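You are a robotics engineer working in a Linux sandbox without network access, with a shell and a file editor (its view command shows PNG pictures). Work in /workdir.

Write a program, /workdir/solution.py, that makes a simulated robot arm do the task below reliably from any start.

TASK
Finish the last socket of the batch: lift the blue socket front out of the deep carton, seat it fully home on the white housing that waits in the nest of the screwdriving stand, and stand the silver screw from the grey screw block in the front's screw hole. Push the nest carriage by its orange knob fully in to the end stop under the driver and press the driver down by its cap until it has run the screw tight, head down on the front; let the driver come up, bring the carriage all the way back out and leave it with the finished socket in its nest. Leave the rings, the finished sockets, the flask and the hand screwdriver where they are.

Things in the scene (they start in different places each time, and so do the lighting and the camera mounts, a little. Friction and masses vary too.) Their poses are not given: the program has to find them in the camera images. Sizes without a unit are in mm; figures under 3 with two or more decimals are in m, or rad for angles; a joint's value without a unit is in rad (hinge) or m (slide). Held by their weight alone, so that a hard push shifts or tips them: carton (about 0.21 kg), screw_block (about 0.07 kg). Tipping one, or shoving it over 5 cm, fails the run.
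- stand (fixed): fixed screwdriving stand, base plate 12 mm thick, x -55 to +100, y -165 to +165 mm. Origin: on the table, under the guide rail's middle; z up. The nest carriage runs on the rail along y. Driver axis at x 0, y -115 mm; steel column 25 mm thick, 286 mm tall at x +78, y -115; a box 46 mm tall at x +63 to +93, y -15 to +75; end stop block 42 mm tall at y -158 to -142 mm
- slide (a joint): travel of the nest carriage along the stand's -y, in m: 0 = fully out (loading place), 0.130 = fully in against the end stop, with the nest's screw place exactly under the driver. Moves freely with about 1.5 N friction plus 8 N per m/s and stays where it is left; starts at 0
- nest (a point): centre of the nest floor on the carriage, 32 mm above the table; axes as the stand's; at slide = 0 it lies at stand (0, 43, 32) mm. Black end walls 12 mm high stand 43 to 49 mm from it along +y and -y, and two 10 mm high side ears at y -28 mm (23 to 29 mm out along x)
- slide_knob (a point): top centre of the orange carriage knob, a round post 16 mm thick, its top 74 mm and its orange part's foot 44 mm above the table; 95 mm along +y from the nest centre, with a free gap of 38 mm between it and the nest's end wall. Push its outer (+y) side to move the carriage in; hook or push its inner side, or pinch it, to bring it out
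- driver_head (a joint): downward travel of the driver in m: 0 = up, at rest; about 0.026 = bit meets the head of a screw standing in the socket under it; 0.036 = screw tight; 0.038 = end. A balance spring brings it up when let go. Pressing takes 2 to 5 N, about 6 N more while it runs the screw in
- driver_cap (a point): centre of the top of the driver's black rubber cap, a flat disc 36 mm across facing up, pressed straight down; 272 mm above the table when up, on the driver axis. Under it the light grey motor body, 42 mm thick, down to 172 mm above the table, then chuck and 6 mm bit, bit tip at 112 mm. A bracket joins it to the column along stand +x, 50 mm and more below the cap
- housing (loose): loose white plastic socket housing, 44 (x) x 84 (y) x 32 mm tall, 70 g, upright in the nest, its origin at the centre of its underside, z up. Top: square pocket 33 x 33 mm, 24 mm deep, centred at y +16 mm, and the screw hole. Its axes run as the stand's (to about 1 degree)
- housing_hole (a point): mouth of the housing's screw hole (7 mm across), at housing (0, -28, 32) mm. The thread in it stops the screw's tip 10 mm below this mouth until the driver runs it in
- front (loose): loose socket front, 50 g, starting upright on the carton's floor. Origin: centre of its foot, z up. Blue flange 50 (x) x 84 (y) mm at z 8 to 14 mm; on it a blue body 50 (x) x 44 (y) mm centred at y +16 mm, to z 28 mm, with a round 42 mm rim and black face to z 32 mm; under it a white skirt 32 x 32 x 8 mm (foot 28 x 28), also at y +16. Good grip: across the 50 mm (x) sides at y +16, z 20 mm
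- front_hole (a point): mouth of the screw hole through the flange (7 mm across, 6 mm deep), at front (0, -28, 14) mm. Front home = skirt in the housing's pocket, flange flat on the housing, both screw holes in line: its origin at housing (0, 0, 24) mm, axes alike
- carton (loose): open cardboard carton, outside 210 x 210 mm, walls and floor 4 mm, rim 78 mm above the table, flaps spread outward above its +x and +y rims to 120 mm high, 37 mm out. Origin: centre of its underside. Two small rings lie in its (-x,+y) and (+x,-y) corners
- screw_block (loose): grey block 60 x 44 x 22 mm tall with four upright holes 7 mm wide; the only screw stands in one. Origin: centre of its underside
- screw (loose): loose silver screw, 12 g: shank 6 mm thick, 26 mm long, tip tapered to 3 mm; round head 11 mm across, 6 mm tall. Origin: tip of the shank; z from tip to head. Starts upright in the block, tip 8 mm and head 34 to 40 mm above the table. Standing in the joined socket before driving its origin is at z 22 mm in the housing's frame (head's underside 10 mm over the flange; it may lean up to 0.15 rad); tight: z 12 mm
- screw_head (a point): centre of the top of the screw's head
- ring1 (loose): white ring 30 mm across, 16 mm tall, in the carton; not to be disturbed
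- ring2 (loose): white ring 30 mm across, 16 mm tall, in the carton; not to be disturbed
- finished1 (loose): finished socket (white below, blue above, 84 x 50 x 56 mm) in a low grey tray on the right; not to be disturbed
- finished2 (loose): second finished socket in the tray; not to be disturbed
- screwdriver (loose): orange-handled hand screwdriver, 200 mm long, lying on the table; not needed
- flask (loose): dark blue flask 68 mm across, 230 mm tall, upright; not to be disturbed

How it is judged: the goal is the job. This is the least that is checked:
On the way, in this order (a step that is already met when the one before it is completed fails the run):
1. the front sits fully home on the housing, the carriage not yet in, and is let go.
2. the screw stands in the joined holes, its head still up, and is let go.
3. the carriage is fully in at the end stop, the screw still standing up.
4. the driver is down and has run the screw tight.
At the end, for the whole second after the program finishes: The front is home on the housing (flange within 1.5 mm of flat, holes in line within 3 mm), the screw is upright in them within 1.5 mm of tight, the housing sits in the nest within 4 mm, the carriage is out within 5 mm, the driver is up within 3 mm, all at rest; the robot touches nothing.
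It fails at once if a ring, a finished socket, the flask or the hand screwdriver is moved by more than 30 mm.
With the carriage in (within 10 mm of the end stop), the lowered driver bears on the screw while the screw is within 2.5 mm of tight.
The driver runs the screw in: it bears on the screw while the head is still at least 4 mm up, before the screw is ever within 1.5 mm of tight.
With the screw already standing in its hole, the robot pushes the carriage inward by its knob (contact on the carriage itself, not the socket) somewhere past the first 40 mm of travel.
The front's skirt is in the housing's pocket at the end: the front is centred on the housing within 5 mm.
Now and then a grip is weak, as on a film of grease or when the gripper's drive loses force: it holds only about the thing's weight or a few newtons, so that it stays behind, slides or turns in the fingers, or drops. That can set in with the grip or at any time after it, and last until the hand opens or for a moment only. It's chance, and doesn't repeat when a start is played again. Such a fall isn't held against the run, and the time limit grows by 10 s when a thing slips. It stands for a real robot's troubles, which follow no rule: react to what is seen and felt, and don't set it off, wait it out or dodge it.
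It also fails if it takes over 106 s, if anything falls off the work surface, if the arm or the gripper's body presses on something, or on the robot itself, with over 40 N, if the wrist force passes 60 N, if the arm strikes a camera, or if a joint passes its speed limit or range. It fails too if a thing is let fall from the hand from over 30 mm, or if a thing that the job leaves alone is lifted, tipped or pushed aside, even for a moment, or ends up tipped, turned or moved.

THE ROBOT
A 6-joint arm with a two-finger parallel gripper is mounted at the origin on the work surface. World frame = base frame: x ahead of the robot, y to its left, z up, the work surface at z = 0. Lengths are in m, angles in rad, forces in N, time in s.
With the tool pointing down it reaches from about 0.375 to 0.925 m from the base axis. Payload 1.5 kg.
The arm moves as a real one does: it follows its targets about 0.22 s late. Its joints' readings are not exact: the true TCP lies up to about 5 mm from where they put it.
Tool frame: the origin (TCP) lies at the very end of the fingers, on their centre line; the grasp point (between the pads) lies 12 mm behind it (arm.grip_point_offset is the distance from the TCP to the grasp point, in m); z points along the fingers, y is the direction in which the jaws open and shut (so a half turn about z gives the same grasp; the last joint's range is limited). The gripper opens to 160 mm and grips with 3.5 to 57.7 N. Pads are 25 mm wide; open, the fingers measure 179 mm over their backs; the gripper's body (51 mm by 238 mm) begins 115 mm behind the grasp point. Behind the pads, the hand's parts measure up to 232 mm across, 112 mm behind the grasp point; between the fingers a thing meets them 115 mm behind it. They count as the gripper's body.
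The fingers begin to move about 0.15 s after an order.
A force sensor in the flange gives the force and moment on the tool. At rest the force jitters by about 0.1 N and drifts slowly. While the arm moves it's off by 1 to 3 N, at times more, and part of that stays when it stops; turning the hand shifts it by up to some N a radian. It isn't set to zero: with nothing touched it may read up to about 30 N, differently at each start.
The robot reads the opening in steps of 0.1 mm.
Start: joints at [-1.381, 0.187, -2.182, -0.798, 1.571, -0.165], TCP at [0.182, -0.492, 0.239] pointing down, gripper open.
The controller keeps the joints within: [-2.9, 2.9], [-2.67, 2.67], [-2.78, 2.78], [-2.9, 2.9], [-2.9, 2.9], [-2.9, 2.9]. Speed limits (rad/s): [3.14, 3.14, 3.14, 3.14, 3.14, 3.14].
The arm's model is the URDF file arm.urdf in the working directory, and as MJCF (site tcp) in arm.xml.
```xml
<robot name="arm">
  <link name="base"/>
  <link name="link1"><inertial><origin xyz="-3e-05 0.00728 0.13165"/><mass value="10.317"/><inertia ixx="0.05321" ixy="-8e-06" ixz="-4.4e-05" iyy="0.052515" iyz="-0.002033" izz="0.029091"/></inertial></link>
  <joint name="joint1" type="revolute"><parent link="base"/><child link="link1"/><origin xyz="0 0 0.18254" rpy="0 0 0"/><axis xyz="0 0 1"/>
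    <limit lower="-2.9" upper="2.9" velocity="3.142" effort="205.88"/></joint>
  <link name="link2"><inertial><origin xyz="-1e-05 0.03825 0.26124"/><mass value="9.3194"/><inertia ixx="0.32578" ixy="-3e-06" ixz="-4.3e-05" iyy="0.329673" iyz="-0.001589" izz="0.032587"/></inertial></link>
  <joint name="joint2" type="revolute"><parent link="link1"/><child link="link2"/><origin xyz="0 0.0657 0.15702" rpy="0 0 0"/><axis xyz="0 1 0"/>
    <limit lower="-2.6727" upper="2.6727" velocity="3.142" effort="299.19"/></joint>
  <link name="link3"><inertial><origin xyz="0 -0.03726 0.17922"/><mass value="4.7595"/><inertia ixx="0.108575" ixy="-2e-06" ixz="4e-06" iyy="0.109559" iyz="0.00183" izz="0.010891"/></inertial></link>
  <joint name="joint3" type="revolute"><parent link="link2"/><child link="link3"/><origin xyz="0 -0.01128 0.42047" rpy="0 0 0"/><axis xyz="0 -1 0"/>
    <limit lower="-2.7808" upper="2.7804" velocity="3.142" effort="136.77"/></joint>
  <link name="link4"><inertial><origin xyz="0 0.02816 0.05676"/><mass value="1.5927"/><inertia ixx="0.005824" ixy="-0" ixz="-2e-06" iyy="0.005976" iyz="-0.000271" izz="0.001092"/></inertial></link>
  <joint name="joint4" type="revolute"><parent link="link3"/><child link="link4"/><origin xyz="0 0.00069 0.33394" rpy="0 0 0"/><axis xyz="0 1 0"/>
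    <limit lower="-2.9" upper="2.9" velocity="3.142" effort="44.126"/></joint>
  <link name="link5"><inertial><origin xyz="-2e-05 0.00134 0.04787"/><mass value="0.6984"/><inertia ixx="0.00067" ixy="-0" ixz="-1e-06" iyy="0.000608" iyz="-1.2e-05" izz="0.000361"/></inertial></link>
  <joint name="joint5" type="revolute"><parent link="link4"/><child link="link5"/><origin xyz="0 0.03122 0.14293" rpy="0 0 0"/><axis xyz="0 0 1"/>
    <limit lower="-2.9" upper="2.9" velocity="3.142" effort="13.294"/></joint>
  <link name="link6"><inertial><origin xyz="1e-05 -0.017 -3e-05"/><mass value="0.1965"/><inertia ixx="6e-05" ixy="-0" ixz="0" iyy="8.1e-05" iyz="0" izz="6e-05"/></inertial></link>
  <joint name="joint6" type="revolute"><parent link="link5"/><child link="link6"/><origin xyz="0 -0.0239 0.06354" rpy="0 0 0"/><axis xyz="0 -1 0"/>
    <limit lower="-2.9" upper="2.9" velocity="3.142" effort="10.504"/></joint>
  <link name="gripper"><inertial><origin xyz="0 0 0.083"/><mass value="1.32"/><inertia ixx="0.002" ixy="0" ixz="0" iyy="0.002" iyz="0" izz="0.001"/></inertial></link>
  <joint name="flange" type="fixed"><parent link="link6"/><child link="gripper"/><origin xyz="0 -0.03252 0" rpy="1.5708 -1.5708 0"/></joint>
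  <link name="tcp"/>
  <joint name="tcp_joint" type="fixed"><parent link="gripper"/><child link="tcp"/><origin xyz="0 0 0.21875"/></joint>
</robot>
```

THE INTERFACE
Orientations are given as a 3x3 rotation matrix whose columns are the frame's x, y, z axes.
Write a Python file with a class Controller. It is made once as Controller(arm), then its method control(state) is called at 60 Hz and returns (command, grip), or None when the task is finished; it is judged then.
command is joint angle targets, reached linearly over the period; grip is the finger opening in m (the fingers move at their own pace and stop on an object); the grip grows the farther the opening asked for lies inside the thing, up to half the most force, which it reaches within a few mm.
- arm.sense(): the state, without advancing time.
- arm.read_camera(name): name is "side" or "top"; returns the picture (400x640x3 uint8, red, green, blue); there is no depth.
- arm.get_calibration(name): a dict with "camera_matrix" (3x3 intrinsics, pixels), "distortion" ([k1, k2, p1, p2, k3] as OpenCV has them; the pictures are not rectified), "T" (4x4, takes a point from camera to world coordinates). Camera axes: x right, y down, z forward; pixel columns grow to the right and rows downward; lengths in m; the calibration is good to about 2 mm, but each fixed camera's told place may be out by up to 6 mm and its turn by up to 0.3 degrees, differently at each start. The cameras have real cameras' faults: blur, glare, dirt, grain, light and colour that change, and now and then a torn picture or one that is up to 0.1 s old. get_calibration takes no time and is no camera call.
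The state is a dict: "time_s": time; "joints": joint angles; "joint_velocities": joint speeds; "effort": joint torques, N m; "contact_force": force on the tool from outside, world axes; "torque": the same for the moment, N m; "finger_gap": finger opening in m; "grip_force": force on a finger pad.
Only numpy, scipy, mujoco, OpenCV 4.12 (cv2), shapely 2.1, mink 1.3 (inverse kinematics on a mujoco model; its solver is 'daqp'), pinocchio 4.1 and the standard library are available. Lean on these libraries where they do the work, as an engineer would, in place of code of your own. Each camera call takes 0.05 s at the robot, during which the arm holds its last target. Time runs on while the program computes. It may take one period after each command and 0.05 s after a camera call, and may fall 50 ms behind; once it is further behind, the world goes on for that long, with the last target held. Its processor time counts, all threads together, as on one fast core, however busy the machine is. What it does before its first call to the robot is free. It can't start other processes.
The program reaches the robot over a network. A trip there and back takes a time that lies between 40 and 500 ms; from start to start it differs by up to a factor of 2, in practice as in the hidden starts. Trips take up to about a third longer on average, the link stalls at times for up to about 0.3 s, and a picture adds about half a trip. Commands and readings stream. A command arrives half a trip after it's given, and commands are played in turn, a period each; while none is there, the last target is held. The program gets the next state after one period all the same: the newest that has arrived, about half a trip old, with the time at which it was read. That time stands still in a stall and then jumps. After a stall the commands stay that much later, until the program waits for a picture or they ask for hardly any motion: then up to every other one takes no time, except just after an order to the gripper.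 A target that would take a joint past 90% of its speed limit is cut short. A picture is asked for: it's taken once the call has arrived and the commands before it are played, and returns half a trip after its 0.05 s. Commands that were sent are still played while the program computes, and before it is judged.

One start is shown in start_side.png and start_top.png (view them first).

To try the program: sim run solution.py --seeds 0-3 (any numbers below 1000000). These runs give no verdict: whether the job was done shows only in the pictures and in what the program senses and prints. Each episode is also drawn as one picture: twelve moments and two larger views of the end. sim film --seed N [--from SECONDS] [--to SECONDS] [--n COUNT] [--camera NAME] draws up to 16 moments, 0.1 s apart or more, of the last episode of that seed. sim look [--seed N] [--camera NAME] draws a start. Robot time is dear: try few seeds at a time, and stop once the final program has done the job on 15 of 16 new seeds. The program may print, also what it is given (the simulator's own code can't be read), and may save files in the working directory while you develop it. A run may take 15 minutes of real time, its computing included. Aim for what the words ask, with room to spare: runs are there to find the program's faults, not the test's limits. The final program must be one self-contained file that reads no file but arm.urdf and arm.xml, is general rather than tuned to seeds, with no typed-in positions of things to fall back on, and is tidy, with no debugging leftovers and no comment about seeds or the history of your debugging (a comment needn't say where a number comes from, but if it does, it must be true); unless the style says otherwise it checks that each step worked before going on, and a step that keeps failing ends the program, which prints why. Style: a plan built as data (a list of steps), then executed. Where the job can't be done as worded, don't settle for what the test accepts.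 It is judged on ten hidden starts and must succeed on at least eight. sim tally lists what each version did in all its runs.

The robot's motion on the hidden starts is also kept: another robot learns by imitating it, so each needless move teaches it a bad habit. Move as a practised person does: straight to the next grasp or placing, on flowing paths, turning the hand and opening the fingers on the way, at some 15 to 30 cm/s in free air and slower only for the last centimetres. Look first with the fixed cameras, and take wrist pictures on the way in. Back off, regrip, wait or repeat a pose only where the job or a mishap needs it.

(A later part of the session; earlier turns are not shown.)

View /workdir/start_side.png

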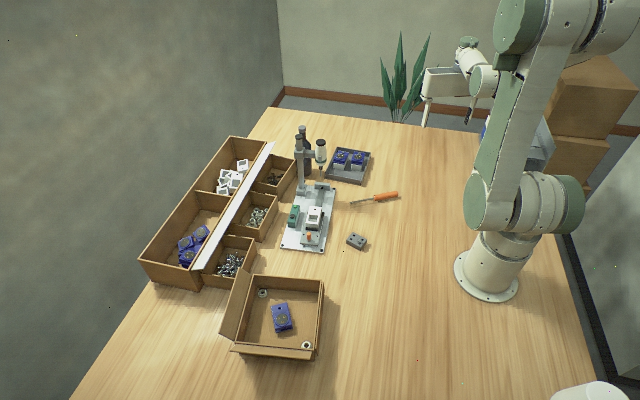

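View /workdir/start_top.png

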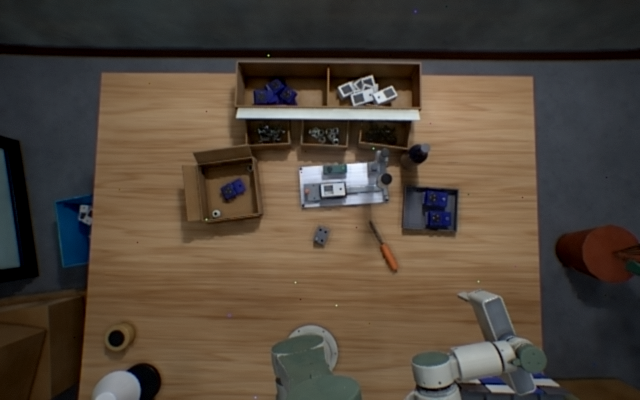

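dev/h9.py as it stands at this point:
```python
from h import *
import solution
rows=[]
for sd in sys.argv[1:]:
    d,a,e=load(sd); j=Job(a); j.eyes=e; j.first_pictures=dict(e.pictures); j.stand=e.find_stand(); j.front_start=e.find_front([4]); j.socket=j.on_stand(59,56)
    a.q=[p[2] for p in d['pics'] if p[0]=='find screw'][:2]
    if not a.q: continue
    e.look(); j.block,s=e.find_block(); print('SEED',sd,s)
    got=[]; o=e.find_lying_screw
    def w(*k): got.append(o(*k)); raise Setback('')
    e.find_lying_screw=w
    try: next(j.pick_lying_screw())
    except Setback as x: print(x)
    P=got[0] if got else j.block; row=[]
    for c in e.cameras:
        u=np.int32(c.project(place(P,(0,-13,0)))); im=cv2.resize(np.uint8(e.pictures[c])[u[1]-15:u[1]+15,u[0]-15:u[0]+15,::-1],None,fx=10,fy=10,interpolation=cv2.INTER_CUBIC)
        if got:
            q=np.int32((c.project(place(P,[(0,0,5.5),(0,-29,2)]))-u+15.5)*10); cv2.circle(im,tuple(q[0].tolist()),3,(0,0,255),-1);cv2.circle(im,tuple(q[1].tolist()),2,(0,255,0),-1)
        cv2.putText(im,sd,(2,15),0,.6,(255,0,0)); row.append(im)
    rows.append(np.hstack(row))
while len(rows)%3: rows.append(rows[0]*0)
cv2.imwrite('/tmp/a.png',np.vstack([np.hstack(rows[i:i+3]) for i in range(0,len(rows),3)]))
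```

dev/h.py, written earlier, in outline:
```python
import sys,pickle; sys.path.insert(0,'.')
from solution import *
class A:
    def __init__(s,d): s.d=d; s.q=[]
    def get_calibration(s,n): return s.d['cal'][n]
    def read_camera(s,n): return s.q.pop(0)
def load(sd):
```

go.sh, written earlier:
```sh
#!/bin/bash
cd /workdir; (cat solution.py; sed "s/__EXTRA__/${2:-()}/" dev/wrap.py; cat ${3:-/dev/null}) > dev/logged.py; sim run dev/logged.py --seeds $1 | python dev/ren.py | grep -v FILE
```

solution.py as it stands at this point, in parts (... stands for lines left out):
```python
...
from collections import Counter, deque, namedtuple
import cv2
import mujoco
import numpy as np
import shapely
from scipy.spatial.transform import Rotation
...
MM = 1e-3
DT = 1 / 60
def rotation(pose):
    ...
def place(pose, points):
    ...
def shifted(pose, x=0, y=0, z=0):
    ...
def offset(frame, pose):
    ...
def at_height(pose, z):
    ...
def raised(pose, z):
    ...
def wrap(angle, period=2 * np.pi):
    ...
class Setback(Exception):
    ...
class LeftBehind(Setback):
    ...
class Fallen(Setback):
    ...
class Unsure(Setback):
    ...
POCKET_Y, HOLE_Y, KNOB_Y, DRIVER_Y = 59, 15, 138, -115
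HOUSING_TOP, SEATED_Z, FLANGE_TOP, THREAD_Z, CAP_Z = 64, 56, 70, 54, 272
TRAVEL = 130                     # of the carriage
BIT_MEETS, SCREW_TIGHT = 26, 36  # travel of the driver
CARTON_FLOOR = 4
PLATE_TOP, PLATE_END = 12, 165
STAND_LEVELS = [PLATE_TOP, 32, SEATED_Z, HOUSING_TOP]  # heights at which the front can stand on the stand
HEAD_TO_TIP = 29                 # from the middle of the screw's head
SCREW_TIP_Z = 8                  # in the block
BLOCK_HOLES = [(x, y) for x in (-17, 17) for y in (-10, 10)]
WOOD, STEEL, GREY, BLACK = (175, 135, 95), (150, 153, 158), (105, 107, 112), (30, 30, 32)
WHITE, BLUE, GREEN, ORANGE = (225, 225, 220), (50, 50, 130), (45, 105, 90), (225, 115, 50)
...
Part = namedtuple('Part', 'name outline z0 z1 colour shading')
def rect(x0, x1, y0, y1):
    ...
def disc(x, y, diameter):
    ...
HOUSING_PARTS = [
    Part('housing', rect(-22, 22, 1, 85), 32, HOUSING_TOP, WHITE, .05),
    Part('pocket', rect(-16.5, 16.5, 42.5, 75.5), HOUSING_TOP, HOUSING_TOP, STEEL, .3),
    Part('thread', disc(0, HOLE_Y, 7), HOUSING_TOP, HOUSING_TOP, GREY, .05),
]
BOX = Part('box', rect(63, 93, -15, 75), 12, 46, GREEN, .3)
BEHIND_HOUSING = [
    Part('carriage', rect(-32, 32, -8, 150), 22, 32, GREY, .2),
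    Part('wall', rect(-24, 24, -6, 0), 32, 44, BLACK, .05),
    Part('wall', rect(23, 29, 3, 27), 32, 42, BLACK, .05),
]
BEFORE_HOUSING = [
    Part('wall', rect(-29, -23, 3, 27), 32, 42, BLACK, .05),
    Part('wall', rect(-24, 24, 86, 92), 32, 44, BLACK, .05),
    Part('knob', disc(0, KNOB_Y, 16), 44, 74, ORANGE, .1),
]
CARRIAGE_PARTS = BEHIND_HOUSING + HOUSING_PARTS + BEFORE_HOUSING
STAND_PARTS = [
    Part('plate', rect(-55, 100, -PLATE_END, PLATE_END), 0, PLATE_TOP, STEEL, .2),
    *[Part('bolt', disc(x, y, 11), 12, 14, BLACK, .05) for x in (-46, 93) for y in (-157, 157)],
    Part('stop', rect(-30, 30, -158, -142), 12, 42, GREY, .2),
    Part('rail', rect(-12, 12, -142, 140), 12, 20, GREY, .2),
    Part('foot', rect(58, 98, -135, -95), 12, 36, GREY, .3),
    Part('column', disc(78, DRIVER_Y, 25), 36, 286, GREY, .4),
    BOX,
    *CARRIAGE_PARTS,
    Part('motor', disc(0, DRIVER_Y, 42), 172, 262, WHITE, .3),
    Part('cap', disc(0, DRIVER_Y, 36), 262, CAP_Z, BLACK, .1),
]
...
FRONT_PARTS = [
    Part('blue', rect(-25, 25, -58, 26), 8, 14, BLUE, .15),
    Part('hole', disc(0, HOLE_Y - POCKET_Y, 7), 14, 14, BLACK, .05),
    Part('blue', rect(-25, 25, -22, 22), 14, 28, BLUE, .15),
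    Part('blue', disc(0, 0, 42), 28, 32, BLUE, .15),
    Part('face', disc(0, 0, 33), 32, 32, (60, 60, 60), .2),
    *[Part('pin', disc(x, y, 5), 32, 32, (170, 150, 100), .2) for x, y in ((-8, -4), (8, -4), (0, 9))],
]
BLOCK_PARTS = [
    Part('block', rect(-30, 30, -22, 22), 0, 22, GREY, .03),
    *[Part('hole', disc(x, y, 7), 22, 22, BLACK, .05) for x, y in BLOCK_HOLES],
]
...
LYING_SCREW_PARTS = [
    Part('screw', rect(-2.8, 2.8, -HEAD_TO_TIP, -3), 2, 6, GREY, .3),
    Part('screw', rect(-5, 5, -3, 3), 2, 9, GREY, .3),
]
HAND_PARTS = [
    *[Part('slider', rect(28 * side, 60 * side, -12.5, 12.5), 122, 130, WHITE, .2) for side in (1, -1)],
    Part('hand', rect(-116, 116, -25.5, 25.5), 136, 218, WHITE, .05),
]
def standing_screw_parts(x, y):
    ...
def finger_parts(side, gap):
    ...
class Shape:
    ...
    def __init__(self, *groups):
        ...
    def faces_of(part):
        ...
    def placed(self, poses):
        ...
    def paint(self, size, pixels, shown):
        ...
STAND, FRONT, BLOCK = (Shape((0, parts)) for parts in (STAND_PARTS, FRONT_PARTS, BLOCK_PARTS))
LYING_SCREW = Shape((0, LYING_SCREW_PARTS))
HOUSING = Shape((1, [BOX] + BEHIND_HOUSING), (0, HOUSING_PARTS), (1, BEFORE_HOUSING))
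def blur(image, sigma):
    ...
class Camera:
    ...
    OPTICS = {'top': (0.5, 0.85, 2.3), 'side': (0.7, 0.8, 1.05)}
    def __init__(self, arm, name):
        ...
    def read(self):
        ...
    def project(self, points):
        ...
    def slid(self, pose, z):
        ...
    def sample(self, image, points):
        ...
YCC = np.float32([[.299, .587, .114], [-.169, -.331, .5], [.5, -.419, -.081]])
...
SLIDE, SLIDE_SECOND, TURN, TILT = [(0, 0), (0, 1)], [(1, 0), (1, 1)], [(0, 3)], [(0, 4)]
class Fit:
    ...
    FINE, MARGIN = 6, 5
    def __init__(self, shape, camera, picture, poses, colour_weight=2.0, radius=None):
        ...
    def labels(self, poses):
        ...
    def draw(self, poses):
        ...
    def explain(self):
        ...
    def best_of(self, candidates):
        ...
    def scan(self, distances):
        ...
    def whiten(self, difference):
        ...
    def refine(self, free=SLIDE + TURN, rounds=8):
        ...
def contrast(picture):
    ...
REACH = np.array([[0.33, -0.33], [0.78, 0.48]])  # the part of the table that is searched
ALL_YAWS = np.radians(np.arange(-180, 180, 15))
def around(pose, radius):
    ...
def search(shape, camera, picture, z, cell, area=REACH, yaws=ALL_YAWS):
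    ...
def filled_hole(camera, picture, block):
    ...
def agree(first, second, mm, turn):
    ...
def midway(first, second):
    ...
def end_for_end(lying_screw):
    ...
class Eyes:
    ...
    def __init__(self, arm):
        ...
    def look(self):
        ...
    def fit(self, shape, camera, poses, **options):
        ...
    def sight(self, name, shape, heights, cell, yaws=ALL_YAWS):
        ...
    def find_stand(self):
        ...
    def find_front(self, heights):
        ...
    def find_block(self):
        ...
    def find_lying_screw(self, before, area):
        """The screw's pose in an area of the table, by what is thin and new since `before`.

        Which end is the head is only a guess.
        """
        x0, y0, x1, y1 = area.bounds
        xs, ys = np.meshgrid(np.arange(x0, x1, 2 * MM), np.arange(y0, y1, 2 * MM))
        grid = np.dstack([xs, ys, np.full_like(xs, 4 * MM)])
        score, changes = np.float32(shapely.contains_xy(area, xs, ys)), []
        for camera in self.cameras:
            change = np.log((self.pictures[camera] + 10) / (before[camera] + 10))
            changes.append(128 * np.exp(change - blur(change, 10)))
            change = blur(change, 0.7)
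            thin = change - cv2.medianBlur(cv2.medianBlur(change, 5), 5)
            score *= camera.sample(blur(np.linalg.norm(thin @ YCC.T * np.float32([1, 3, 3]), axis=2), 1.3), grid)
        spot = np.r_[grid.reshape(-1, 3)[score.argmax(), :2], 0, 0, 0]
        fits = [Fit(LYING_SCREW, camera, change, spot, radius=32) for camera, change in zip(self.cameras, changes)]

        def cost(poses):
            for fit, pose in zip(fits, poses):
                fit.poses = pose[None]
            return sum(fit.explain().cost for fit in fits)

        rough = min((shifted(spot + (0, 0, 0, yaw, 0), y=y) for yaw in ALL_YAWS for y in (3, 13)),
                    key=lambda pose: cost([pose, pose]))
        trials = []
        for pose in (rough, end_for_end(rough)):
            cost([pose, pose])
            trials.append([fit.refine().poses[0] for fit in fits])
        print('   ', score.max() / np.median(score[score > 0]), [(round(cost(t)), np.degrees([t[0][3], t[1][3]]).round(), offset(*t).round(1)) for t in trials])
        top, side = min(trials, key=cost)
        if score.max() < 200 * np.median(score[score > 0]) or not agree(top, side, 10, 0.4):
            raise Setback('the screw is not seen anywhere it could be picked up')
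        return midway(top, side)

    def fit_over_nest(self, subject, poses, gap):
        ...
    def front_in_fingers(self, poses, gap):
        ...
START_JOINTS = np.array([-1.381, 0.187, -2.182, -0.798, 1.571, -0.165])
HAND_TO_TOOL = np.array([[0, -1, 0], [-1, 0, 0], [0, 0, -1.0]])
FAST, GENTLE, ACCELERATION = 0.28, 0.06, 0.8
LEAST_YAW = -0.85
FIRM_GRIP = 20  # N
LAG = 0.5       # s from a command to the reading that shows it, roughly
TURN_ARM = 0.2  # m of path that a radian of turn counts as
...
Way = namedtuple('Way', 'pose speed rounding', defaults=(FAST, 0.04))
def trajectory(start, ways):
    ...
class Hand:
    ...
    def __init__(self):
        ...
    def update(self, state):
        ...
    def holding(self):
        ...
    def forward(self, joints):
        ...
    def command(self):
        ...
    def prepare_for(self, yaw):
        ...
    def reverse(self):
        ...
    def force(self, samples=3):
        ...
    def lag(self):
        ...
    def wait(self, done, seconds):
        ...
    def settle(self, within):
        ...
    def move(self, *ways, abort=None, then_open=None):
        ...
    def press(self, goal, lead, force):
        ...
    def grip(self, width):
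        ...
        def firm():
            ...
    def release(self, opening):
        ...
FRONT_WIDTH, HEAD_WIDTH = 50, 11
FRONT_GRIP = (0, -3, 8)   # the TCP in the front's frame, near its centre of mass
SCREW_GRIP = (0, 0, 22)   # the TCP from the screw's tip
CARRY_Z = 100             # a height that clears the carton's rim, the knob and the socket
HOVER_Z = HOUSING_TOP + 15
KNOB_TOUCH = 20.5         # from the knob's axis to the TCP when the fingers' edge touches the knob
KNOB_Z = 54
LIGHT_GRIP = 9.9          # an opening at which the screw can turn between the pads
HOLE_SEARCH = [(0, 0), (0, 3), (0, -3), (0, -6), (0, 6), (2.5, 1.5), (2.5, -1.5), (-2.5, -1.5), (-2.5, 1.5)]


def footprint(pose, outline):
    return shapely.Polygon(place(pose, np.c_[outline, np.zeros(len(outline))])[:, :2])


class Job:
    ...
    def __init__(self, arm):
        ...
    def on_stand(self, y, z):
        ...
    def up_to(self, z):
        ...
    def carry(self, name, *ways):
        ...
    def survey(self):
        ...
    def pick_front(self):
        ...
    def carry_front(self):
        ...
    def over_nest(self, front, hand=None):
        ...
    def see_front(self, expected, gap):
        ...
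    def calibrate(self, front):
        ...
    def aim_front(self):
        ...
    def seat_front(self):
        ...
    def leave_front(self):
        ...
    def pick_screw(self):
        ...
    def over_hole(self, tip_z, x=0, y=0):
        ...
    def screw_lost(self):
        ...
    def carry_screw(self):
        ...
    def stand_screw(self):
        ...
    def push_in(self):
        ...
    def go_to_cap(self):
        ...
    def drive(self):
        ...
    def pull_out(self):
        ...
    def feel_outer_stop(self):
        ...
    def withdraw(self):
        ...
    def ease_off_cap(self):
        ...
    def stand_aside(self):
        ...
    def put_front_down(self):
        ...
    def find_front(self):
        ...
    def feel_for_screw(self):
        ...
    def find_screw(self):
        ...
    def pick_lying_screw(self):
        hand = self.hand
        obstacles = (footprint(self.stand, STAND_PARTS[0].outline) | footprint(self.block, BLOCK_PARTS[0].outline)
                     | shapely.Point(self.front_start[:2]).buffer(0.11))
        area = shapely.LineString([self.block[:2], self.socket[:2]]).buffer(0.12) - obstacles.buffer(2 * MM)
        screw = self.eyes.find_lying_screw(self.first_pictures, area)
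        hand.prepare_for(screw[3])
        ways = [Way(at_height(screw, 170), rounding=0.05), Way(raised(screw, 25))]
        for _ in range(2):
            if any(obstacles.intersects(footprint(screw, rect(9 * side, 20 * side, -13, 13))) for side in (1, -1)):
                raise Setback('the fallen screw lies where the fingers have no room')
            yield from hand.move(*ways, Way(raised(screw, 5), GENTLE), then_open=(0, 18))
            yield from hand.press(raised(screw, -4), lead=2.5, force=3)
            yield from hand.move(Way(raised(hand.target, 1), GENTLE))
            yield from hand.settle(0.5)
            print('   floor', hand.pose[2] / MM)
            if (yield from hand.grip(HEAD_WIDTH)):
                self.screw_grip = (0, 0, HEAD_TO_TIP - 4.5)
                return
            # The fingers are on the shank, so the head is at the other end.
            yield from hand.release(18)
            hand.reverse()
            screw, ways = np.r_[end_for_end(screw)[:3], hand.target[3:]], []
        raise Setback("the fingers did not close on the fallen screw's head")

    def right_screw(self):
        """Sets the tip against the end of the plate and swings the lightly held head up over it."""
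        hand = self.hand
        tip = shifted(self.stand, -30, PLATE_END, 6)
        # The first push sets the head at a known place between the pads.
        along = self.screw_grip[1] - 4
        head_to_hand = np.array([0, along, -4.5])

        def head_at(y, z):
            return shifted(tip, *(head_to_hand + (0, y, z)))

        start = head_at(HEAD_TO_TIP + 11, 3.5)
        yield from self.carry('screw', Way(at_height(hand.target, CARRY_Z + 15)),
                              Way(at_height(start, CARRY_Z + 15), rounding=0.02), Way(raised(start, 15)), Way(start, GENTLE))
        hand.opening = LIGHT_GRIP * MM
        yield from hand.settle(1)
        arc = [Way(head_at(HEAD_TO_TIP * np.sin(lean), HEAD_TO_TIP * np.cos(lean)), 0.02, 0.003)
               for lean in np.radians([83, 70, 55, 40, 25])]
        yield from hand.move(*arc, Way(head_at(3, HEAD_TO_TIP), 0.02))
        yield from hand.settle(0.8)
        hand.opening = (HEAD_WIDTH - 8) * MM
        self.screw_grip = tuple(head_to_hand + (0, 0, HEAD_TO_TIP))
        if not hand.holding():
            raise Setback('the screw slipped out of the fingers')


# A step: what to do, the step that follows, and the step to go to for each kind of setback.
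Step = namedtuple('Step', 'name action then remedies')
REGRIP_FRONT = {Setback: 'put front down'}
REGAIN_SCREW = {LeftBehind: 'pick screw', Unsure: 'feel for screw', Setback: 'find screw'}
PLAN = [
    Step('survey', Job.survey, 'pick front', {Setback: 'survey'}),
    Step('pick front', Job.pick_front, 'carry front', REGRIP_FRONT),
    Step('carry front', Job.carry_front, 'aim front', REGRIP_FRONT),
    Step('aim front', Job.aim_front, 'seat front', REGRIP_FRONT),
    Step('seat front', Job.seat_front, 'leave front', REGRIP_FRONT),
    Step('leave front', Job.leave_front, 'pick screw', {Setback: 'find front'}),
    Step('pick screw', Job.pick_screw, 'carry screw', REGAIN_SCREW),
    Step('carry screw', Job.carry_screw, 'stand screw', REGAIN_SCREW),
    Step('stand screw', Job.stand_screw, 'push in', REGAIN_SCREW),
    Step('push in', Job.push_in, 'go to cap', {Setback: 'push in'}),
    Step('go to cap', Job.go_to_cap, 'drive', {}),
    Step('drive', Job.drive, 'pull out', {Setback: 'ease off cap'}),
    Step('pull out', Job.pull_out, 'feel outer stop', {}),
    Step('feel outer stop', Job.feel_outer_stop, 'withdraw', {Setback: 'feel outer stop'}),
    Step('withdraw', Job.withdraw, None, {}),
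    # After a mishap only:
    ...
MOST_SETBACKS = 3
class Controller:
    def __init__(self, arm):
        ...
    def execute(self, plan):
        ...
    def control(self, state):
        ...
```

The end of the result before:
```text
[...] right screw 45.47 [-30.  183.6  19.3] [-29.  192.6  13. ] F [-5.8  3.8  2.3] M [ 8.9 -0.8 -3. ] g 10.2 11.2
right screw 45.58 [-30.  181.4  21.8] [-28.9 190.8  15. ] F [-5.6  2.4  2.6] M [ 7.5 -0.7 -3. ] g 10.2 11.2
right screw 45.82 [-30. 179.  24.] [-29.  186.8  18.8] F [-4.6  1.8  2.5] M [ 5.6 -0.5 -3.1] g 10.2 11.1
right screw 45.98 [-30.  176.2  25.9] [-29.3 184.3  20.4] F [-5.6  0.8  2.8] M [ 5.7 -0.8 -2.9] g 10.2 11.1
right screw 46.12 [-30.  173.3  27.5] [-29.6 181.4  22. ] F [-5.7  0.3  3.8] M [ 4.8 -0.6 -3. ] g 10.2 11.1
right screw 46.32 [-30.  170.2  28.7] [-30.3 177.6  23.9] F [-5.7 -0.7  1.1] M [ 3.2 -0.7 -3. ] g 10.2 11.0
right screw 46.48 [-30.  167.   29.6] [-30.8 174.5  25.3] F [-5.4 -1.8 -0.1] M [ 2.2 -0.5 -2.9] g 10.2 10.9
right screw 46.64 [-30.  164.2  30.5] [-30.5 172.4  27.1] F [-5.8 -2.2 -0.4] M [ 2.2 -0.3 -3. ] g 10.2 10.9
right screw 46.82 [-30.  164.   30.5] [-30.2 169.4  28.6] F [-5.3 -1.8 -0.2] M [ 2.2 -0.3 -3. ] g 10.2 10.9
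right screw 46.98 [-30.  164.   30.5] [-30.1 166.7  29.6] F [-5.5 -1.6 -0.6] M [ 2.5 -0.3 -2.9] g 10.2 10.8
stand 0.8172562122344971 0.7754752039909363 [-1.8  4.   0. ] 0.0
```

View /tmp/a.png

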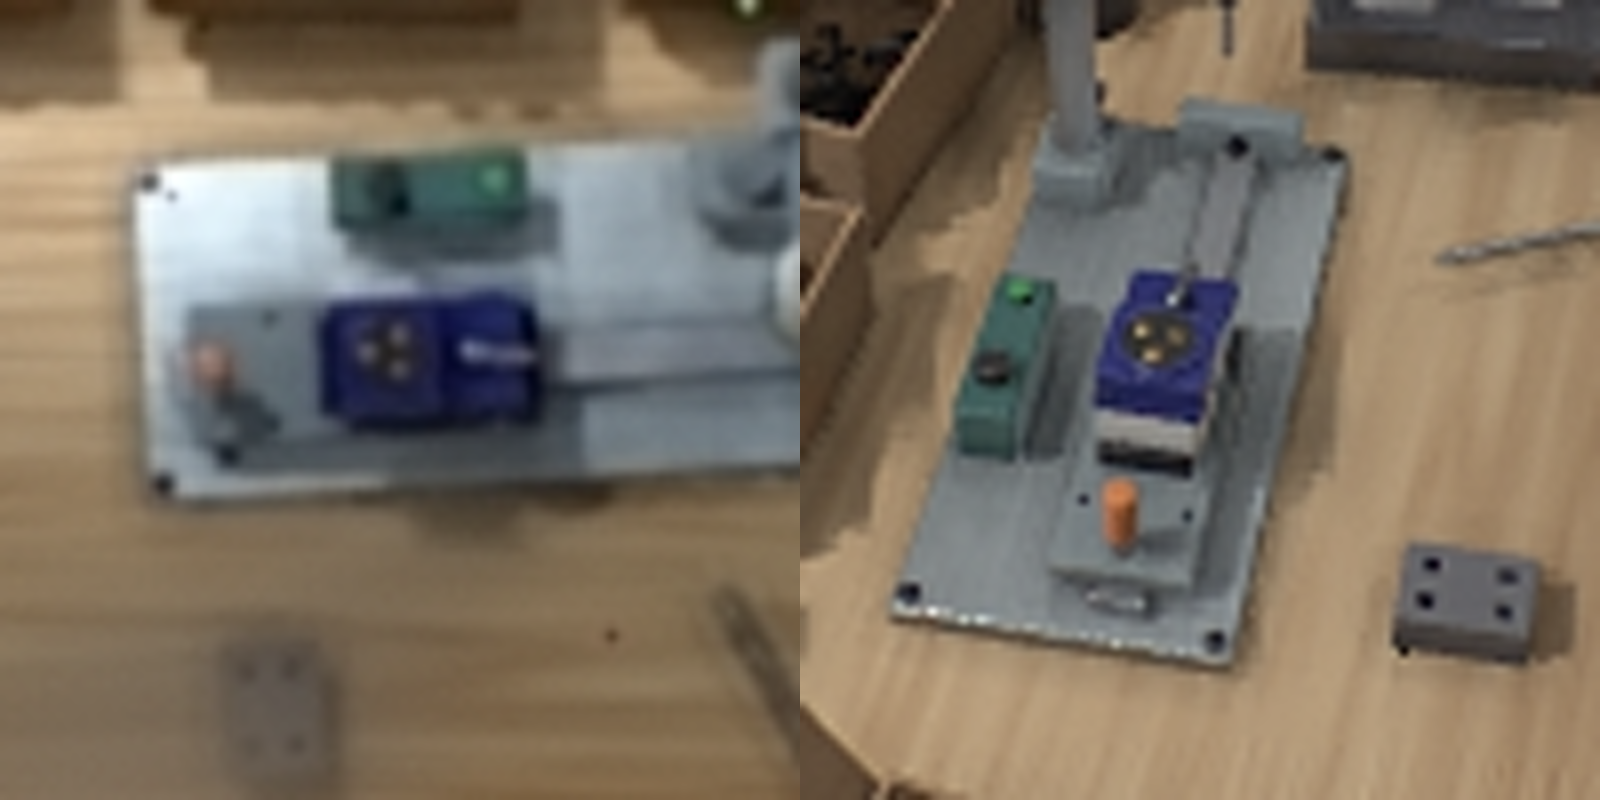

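```bash
cd /workdir && python - <<'E'
s=open('solution.py').read()
def rep(a,b):
    global s
    assert s.count(a)==1,(s.count(a),a)
    s=s.replace(a,b)
def between(a,b,new):
    global s
    i=s.index(a); j=s.index(b,i); s=s[:i]+new+s[j:]
between("    def right_screw(self):","\n\n# A step:",'''    def right_screw(self):
        """Sets the tip against the end of the plate and swings the lightly held head up over it."""
        hand = self.hand
        pivot = shifted(self.stand, -30, PLATE_END)
        start = at_height(shifted(pivot, y=HEAD_TO_TIP + 13), hand.target[2] / MM + 2)
        yield from self.carry('screw', Way(at_height(hand.target, CARRY_Z + 15)),
                              Way(at_height(start, CARRY_Z + 15), rounding=0.02),
                              Way(raised(start, 15)), Way(start, GENTLE))
        yield from hand.settle(1.5)
        if not (yield from hand.press(shifted(start, y=-26), lead=4, force=2.5)):
            raise Setback("the screw's tip did not meet the plate")
        touch = hand.target.copy()
        self.screw_grip = (0, offset(pivot, touch)[1] - HEAD_TO_TIP, HEAD_TO_TIP - LYING_HEAD_Z)
        print('   grip', self.screw_grip)
        hand.opening = LIGHT_GRIP * MM
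        arc = [Way(shifted(touch, 0, HEAD_TO_TIP * (np.cos(turn) - 1) - 2, HEAD_TO_TIP * np.sin(turn)), 0.02, 0.003)
               for turn in np.radians([7, 20, 35, 50, 65])]
        yield from hand.move(*arc, Way(shifted(touch, 0, 2 - HEAD_TO_TIP, HEAD_TO_TIP - 3), 0.02))
        yield from hand.settle(1.5)
        hand.opening = (HEAD_WIDTH - 8) * MM
        if not hand.holding():
            raise Setback('the screw slipped out of the fingers')
''')
rep("self.screw_grip = (0, 0, HEAD_TO_TIP - 4.5)","self.screw_grip = (0, 0, LYING_HEAD_Z)")
rep("HOLE_SEARCH = ","LYING_HEAD_Z = 4.5        # the middle of the head above the TCP, for a screw picked off the table\nHOLE_SEARCH = ")
open('solution.py','w').write(s)
E
sed "s/__CFG__/'screw',.72,.9,None/" dev/drop.py > /tmp/d.py; dev/go.sh 22,36,37 "()" /tmp/d.py 2>&1 | grep -v "drawn\|^    stand \|^    front \|screw block"
```

```text
seed 22: ran (63.48 s, 2.14 s of it while the program computed)
  peaks (forces smoothed over 0.04 s; joint_speed as a share of its limit): {'wrist_N': 30.7, 'joint_speed': 0.37}
  printed:
    DROP screw 0.7284880994625199
       see 0.87353396 [-1.917 -0.58   0.   ]
       error [1.69  5.626]
       seat 0.3432104043504802
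       see 0.86790866 [-0.325  0.322  0.   ]
    Setback at "carry screw": the screw slipped out of the fingers
    Setback at "find screw": the screw is not in the block
        500.6167 [(50, array([-108., -113.]), array([2.4, 9.7, 0. ])), (52, array([75., 60.]), array([ 1.1, -9. ,  0. ]))]
    Setback at "pick lying screw": the screw is not seen anywhere it could be picked up
    Setback at "find screw": the screw is not in the block
        599.9701 [(41, array([-111., -113.]), array([1.4, 6.4, 0. ])), (42, array([69., 61.]), array([ 0.6, -5.1,  0. ]))]
       floor 3.373642279399791
       grip (0, np.float64(-7.476040765544255), 24.5)
       screw 0 0 True 71.39839809842893
       screw 0 3 True 55.26588343162227
       stop True [-0.321 -4.123 -0.438]
       drive True 34.69249519442818 6.562376848879939
       out True 131.31284553955476
     pick front 0.0, carry front 6.8, seat front 9.8, leave front 13.1, pick screw 13.3, carry screw 16.3, find screw 17.9, pick lying screw 23.3, right screw 29.6, carry screw 38.9, stand screw 40.6, push in 46.1, go to cap 50.2, drive 52.9, pull out 56.0, feel outer stop 59.5, withdraw 60.3,
seed 36: ran (27.04 s, 2.16 s of it while the program computed)
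  peaks (forces smoothed over 0.04 s; joint_speed as a share of its limit): {'wrist_N': 7.19, 'joint_speed': 0.34}
  printed:
    DROP screw 0.8075299936296962
       see 0.7827279 [-1.209 -1.083  0.   ]
       error [1.291 2.902]
       seat 0.6648137875096827
       see 0.85251546 [ 0.009 -0.458  0.   ]
    Setback at "carry screw": the screw slipped out of the fingers
    Setback at "find screw": the screw is not in the block
        1072.7095 [(150, array([48., 32.]), array([7., 2., 0.])), (146, array([230., 215.]), array([-1.1, -2.4,  0. ]))]
    Setback at "pick lying screw": the fallen screw lies where the fingers have no room
    Setback at "find screw": the screw is not in the block
        1096.7812 [(151, array([47., 32.]), array([6.6, 2. , 0. ])), (147, array([228., 216.]), array([-1.6, -2.9,  0. ]))]
    Setback at "pick lying screw": the fallen screw lies where the fingers have no room
    Giving up at "find screw": the screw is not in the block
     pick front 0.0, carry front 6.7, seat front 9.6, leave front 12.7, pick screw 12.9, carry screw 15.9, find screw 17.6,
seed 37: ran (25.36 s, 2.08 s of it while the program computed)
  peaks (forces smoothed over 0.04 s; joint_speed as a share of its limit): {'wrist_N': 5.7, 'joint_speed': 0.32}
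  printed:
    DROP screw 0.8412248513733178
       see 0.9560775 [ 2.722 -1.684  0.   ]
       error [-3.05   4.903]
       seat 0.7203280674612789
       see 0.95052254 [ 0.17  -0.355  0.   ]
    Setback at "carry screw": the screw slipped out of the fingers
    Setback at "find screw": the screw is not in the block
        708.7613 [(160, array([ -90., -120.]), array([ 5.7, 23.5,  0. ])), (159, array([95., 54.]), array([  5. , -28.4,   0. ]))]
    Setback at "pick lying screw": the screw is not seen anywhere it could be picked up
    Setback at "find screw": the screw is not in the block
        689.3884 [(158, array([ -90., -113.]), array([ 5.1, 22.6,  0. ])), (157, array([85., 56.]), array([  6.1, -27.8,   0. ]))]
    Setback at "pick lying screw": the screw is not seen anywhere it could be picked up
    Giving up at "find screw": the screw is not in the block
     pick front 0.0, carry front 6.2, seat front 8.9, leave front 11.5, pick screw 11.8, carry screw 14.6, find screw 16.2,
3 run
```

```bash
cd /workdir && python dev/h9.py 36 37 d27 | grep -v "^stand\|^front\|^screw b"; python - <<'E'
import sys; sys.path.insert(0,'dev')
from h import *
rows=[]
for sd in (36,37):
  d,a,e=load(sd); S=e.find_stand(); row=[]
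  for tag,n,pic,st,k in d['pics'][-2:]:
    c=e.top if n=='top' else e.side
    u=np.int32(c.project(place(S,(-60,35,10)))); row.append(cv2.resize(pic[u[1]-35:u[1]+35,u[0]-45:u[0]+45,::-1],None,fx=8,fy=8,interpolation=cv2.INTER_CUBIC))
  rows.append(np.hstack(row))
cv2.imwrite('/tmp/a.png',np.vstack(rows))
E
```

View /tmp/a.png

```text
SEED 36 None
    1071.3232 [(150, array([44., 32.]), array([6. , 1.9, 0. ])), (146, array([227., 215.]), array([-1.8, -2.4,  0. ]))]

SEED 37 None
    709.0512 [(160, array([-111., -124.]), array([-5.2, 23.2,  0. ])), (159, array([61., 54.]), array([ 12.5, -23.1,   0. ]))]
the screw is not seen anywhere it could be picked up
SEED d27 None
    678.7761 [(156, array([42., 62.]), array([-7. ,  1.1,  0. ])), (156, array([231., 246.]), array([-1.1, -1. ,  0. ]))]

stand 0.8346642255783081 0.7472330331802368 [0.4 0.9 0. ] 0.0
stand 0.834770679473877 0.8062865734100342 [0.5 0.9 0. ] 0.0
```

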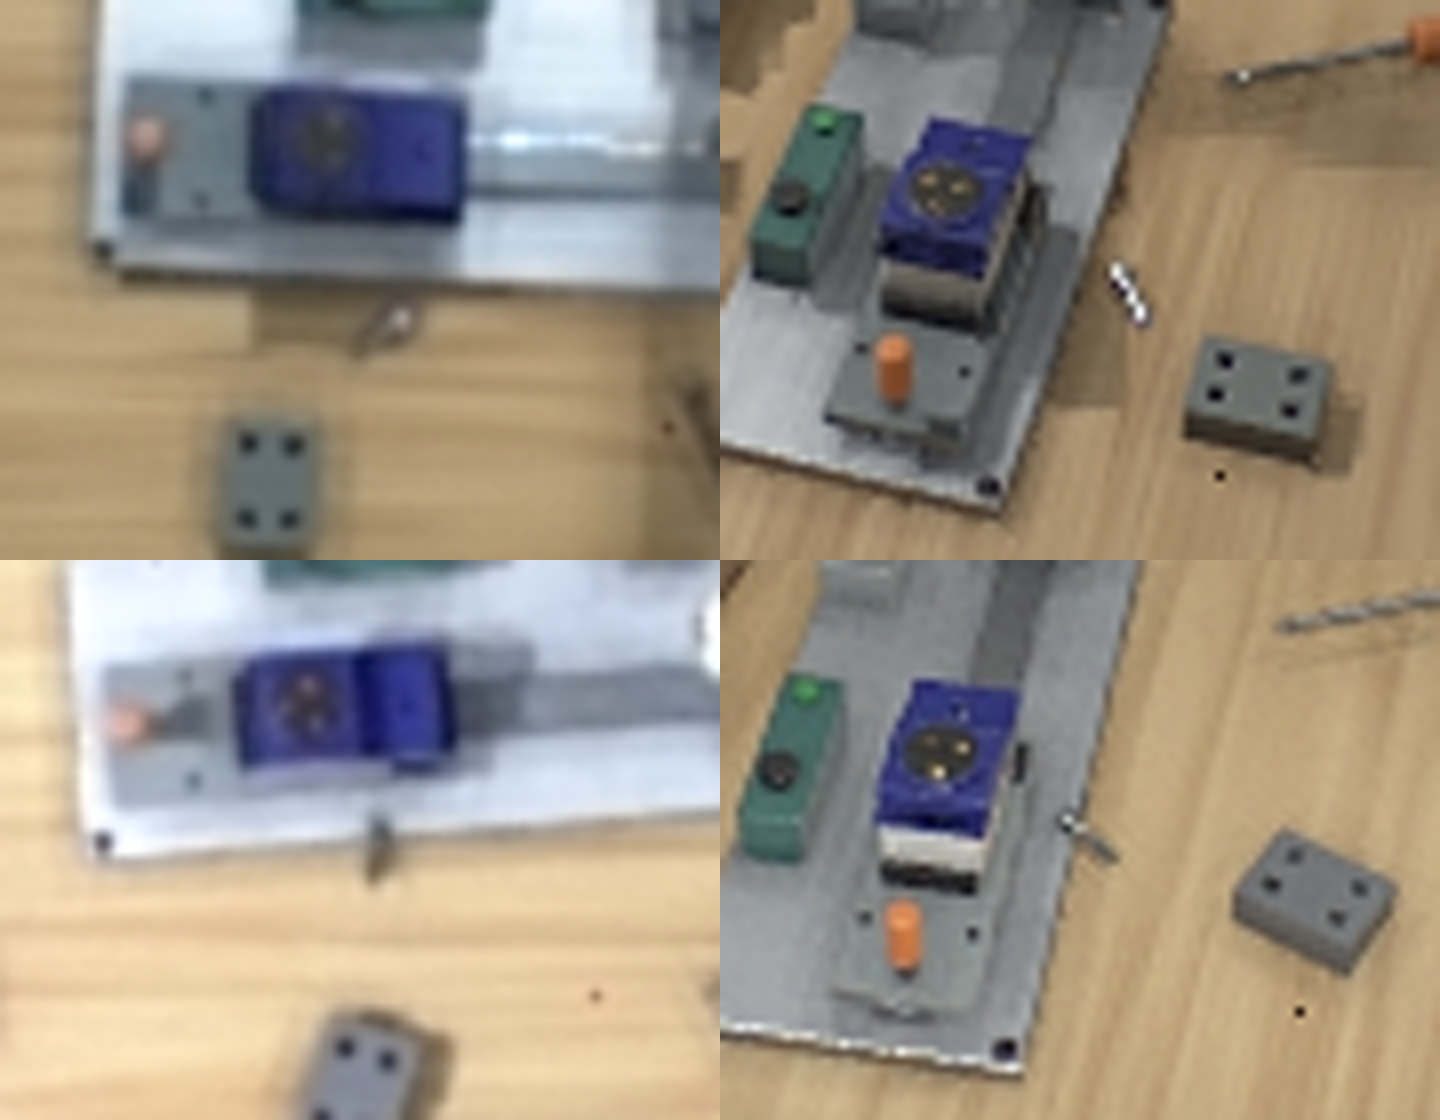

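```bash
cd /workdir && python - <<'E'
s=open('solution.py').read()
def rep(a,b):
    global s
    assert s.count(a)==1,(s.count(a),a)
    s=s.replace(a,b)
def between(a,b,new):
    global s
    i=s.index(a); j=s.index(b,i); s=s[:i]+new+s[j:]
between("        ways = [Way(at_height(screw, 170), rounding=0.05)","            yield from hand.move(Way(raised(hand.target, 1), GENTLE))",'''        for first in (True, False):
            grasps = [grasp for grasp in (shifted(screw, y=along) for along in (0, -4, 4, -8, 8))
                      if not obstacles.intersects(footprint(grasp, rect(-18.5, 18.5, -12.5, 12.5)))]
            if not grasps:
                raise Setback('the fallen screw lies where the fingers have no room')
            ways = [Way(at_height(grasps[0], 170), rounding=0.05), Way(raised(grasps[0], 25))] if first else []
            yield from hand.move(*ways, Way(raised(grasps[0], 5), GENTLE), then_open=(0, 18))
            yield from hand.press(raised(grasps[0], -4), lead=2.5, force=3)
''')
rep("screw, ways = np.r_[end_for_end(screw)[:3], hand.target[3:]], []","screw = np.r_[end_for_end(screw)[:3], hand.target[3:]]")
rep("agree(top, side, 10, 0.4)","agree(top, side, 12, 0.4)")
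open('solution.py','w').write(s)
E
sed "s/__CFG__/'screw',.80,.81,None/" dev/drop.py > /tmp/d.py; dev/go.sh 36 "()" /tmp/d.py 2>&1 | grep -v "drawn\|^    stand \|^    front \|screw block"
sed "s/__CFG__/'front',.15,1.9,None/" dev/drop.py > /tmp/d.py; dev/go.sh 30,31,38,39 "()" /tmp/d.py 2>&1 | grep -v "drawn\|^    stand \|screw block"
```

```text
seed 36: ran (61.98 s, 1.47 s of it while the program computed)
  peaks (forces smoothed over 0.04 s; joint_speed as a share of its limit): {'wrist_N': 32.26, 'joint_speed': 0.34}
  printed:
    DROP screw 0.8050415429714284
       see 0.780856 [-0.943 -1.095  0.   ]
       error [1.033 3.202]
       seat 0.4344094477370386
       see 0.8478375 [-0.02 -0.71  0.  ]
    Setback at "carry screw": the screw slipped out of the fingers
    Setback at "find screw": the screw is not in the block
        855.00366 [(153, array([-116., -118.]), array([-0.7,  1.4,  0. ])), (155, array([65., 57.]), array([ 2.7, -1.5,  0. ]))]
       floor 3.3188991303319537
       grip (0, np.float64(-3.8503596492703274), 24.5)
       screw 0 0 False 51.6810453343861
    Setback at "stand screw": the screw was not felt to reach the thread
       stop True [0.203 0.272 0.176]
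       drive True 34.54432315038319 7.942902119664934
       out True 131.6905549492153
     pick front 0.0, carry front 6.5, seat front 9.4, leave front 12.6, pick screw 12.9, carry screw 15.8, find screw 17.4, pick lying screw 21.4, right screw 27.9, carry screw 37.3, stand screw 39.0, feel for screw 43.6, push in 45.2, go to cap 48.7, drive 51.4, pull out 54.4, feel outer stop 58.0, withdraw 58.8,
1 run
seed 30: ran (64.66 s, 2.32 s of it while the program computed)
  peaks (forces smoothed over 0.04 s; joint_speed as a share of its limit): {'wrist_N': 33.29, 'joint_speed': 0.46}
  printed:
    DROP front 0.38725181355811233
    front 0.9089367985725403 0.8892509341239929 [-0.053  1.809  0.   ] 0.0040000000000000036
    Setback at "carry front": the front slipped out of the fingers
    front 0.7187873125076294 0.5280676484107971 [  4.173 -15.923   0.   ] 0.0
    front 0.7187873125076294 0.5280676484107971 [  4.173 -15.923   0.   ] 0.0
    Setback at "pick front": the fingers did not close firmly on the front
    front 0.8931724429130554 0.8840373754501343 [ 0.478 -1.253  0.   ] 0.0
    front 0.8982892632484436 0.8740144371986389 [0.966 1.774 0.   ] 0.0040000000000000036
    Setback at "carry front": the front slipped out of the fingers
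    front 0.7444707751274109 0.5360106825828552 [ 4.189 -5.146  0.   ] 0.0
    front 0.9045225977897644 0.8814147710800171 [ 0.417 -1.177  0.   ] 0.0
    front 0.9128507375717163 0.8754783868789673 [1.106 1.803 0.   ] 0.0040000000000000036
       see 0.92735803 [-0.852 -0.425  0.   ]
       error [0.769 2.857]
       seat 0.5618365671731795
       see 0.91985023 [ 0.841 -0.915  0.   ]
       screw 0 0 True 53.84156397203357
       stop True [-0.27  -0.229 -0.299]
       drive True 34.53560110962944 7.009208360559663
       out True 131.42939790972576
     pick front 0.0, carry front 6.3, put front down 7.6, find front 7.8, pick front 8.8, put front down 13.4, find front 13.6, pick front 15.0, carry front 19.6, put front down 20.5, find front 20.7, pick front 26.4, carry front 32.3, seat front 35.2, leave front 38.4, pick screw 38.6, carry screw 41.8, stand screw 43.5, push in 47.7, go to cap 51.5, drive 54.2, pull out 57.0, feel outer stop 60.5, withdraw 61.4,
seed 31: ran (83.48 s, 5.48 s of it while the program computed)
  peaks (forces smoothed over 0.04 s; joint_speed as a share of its limit): {'wrist_N': 16.06, 'joint_speed': 0.29}
  printed:
    DROP front 1.4577972760460105
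    front 0.9201604723930359 0.9160642027854919 [-1.816 -2.373  0.   ] 0.0040000000000000036
    Setback at "carry front": the front slipped out of the fingers
    front 0.882737934589386 0.8585251569747925 [-3.904 -0.546  0.   ] 0.0
    front 0.882737934589386 0.8585251569747925 [-3.904 -0.546  0.   ] 0.0
       see 0.8284561 [ 1.644 -1.826  0.   ]
       error [-1.625  3.54 ]
       seat 9.591864864505805
       see 0.8293595 [ 2.269 -8.447  0.   ]
       carriage -1.0685589765467978
       error [-0.234  5.177]
       seat 8.037170181954407
       see 0.8266837 [ 3.179 -6.478  0.   ]
       carriage -0.9735371191454015
       error [-0.916 -3.261]
       seat 8.05332195065825
       see 0.82385135 [ 0.914 -6.499  0.   ]
       carriage -0.783541246818193
       error [1.226 1.383]
       seat 8.093040275955476
       see 0.8228169 [ 2.286 -6.58   0.   ]
       carriage -0.9851136789998528
       error [-0.257  0.265]
    Setback at "seat front": the skirt does not find the pocket
    front 0.8859963417053223 0.908441960811615 [-2.997 -2.136  0.   ] 0.01200000000000001
    front 0.8800119757652283 0.9230733513832092 [-0.791 -7.4    0.   ] 0.0040000000000000036
       see 0.82193583 [-1.392 -4.136  0.   ]
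       carriage -1.0682993189123062
       error [ 1.362 -5.629]
       seat 9.167027882616752
       see 0.8111315 [ 3.1   -7.651  0.   ]
       carriage -0.7110799424993337
       error [-0.789  5.802]
       seat 9.770371465675275
       see 0.8285325 [ 1.693 -9.382  0.   ]
       carriage -0.8820071618838721
       error [ 0.474 -3.025]
       seat 6.167733065702202
       see 0.82502234 [ 2.16  -4.267  0.   ]
       carriage -1.1767444333666497
       error [-0.172  1.344]
       seat 9.30745821671497
       see 0.8379428 [ 1.511 -8.938  0.   ]
       carriage -0.8386753156030644
       error [ 0.016 -0.56 ]
    Setback at "seat front": the skirt does not find the pocket
    front 0.8801652789115906 0.8988751173019409 [-3.155 -1.166  0.   ] 0.01200000000000001
    front 0.8750433921813965 0.9130040407180786 [-0.991 -6.31   0.   ] 0.0040000000000000036
       see 0.8187581 [ 0.246 -4.075  0.   ]
       carriage -0.9407507497721889
       error [-0.262 -3.009]
       seat 4.679402316619507
       see 0.8379327 [ 2.783 -5.38   0.   ]
       carriage -0.9537110593935214
       error [-0.653  5.076]
       seat 9.331320879184416
       see 0.83414984 [ 3.448 -9.739  0.   ]
       carriage -0.22583869079964655
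       error [-1.169 -0.586]
       seat 6.609890797233203
       see 0.825602 [ 0.959 -3.579  0.   ]
       carriage -1.1367324717148624
       error [ 1.133 -0.003]
       seat 9.271602278861305
       see 0.81919324 [ 1.888 -9.853  0.   ]
       carriage -0.5286685031116545
       error [0.087 0.679]
    Giving up at "seat front": the skirt does not find the pocket
     pick front 0.0, carry front 6.5, put front down 8.8, find front 8.9, pick front 10.2, carry front 14.3, seat front 17.1, put front down 27.7, find front 36.6, pick front 38.0, carry front 40.8, seat front 43.7, put front down 54.0, find front 62.8, pick front 64.1, carry front 67.0, seat front 69.9,
seed 38: ran (81.38 s, 5.73 s of it while the program computed)
  peaks (forces smoothed over 0.04 s; joint_speed as a share of its limit): {'wrist_N': 17.68, 'joint_speed': 0.47}
  printed:
    DROP front 1.549415322462256
    front 0.8926094770431519 0.9064274430274963 [ 1.204 -0.355  0.   ] 0.0040000000000000036
    Setback at "carry front": the front slipped out of the fingers
    front 0.8960878849029541 0.7804038524627686 [-4.669 -1.012  0.   ] 0.01200000000000001
    front 0.8960878849029541 0.7804038524627686 [-1.764  7.304  0.   ] 0.0
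       see 0.78341585 [ 1.555 -2.197  0.   ]
       error [-1.45  -3.215]
       seat 11.071793433340526
       see 0.9089903 [ 1.761 -9.942  0.   ]
       carriage -1.1553906540014318
       error [ 0.004 -2.961]
       seat 6.180738474290126
       see 0.84903127 [ 0.012 -5.358  0.   ]
       carriage -1.204466864685914
       error [1.48  1.914]
       seat 9.799402066244273
       see 0.830487 [ 3.321 -8.872  0.   ]
       carriage 0.023504420989271944
       error [-1.636 -0.114]
       seat 6.181281954463491
       see 0.85306805 [ 1.286 -4.67   0.   ]
       carriage -1.3673263293552549
       error [0.379 0.005]
    Setback at "seat front": the skirt does not find the pocket
    front 0.8518355488777161 0.8780568838119507 [0.038 0.133 0.   ] 0.01200000000000001
    front 0.857353925704956 0.8810312747955322 [ 1.2   -5.395  0.   ] 0.0040000000000000036
       see 0.8017525 [-0.71  -0.931  0.   ]
       carriage -1.2246613974788816
       error [0.659 1.569]
       seat 11.09409015301531
       see 0.88761306 [ 2.887 -9.582  0.   ]
       carriage -1.1081409651312828
       error [-1.113 -3.014]
       seat 6.369525888275773
       see 0.8624382 [-0.43  -5.118  0.   ]
       carriage -1.1850667900107301
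       error [1.824 1.68 ]
       seat 9.696639544089614
       see 0.84623456 [ 3.554 -8.989  0.   ]
       carriage -0.008551893114479474
       error [-1.865 -0.249]
       seat 6.218307167324355
       see 0.8448938 [ 1.844 -4.372  0.   ]
       carriage -1.2556162084960931
       error [-0.194  0.629]
    Setback at "seat front": the skirt does not find the pocket
    front 0.8540166020393372 0.8933671712875366 [-0.023  0.017  0.   ] 0.01200000000000001
    front 0.8547621369361877 0.8940486907958984 [ 1.424 -5.626  0.   ] 0.0040000000000000036
       see 0.7884312 [-1.518 -1.384  0.   ]
       carriage -1.184458249356951
       error [1.485 1.009]
       seat 8.991905225480975
       see 0.8318354 [ 1.15  -7.983  0.   ]
       carriage -1.3189451804975851
       error [ 0.561 -2.23 ]
       seat 9.725577584665634
       see 0.81647426 [ 3.714 -8.44   0.   ]
       carriage 0.19483427006466233
       error [-2.03 -0.05]
       seat 6.164349364729593
       see 0.85657823 [-0.784 -4.797  0.   ]
       carriage -0.8300986774725023
       error [2.002 1.471]
       seat 8.364788165124981
       see 0.8271666 [ 3.071 -6.905  0.   ]
       carriage -1.3192830722057431
       error [-1.362 -0.915]
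    Giving up at "seat front": the skirt does not find the pocket
     pick front 0.0, carry front 6.7, put front down 9.1, find front 9.4, pick front 10.6, carry front 14.0, seat front 17.4, put front down 26.3, find front 35.0, pick front 36.3, carry front 41.2, seat front 44.0, put front down 53.1, find front 62.0, pick front 63.3, carry front 66.4, seat front 69.3,
seed 39: stopped at 22.42 s: the force at the wrist passed 60 N (22.42 s, 2.49 s of it while the program computed)
  peaks (forces smoothed over 0.04 s; joint_speed as a share of its limit): {'wrist_N': 61.84, 'joint_speed': 0.28}
  printed:
    DROP front 1.7904560993607999
    front 0.9055408835411072 0.7867571115493774 [-0.314  0.556  0.   ] 0.0040000000000000036
    Setback at "carry front": the front slipped out of the fingers
    front 0.4384850561618805 0.3314554691314697 [-5.035 54.728  0.   ] 0.0
    front 0.5994290113449097 0.6361009478569031 [-0.075 -0.161  0.   ] 0.0
    Setback at "find front": the front is not seen clearly by both cameras
    front 0.6005344390869141 0.6366696953773499 [-0.041  0.302  0.   ] 0.0
    front 0.6005344390869141 0.6366696953773499 [-0.041  0.302  0.   ] 0.0
4 run
```

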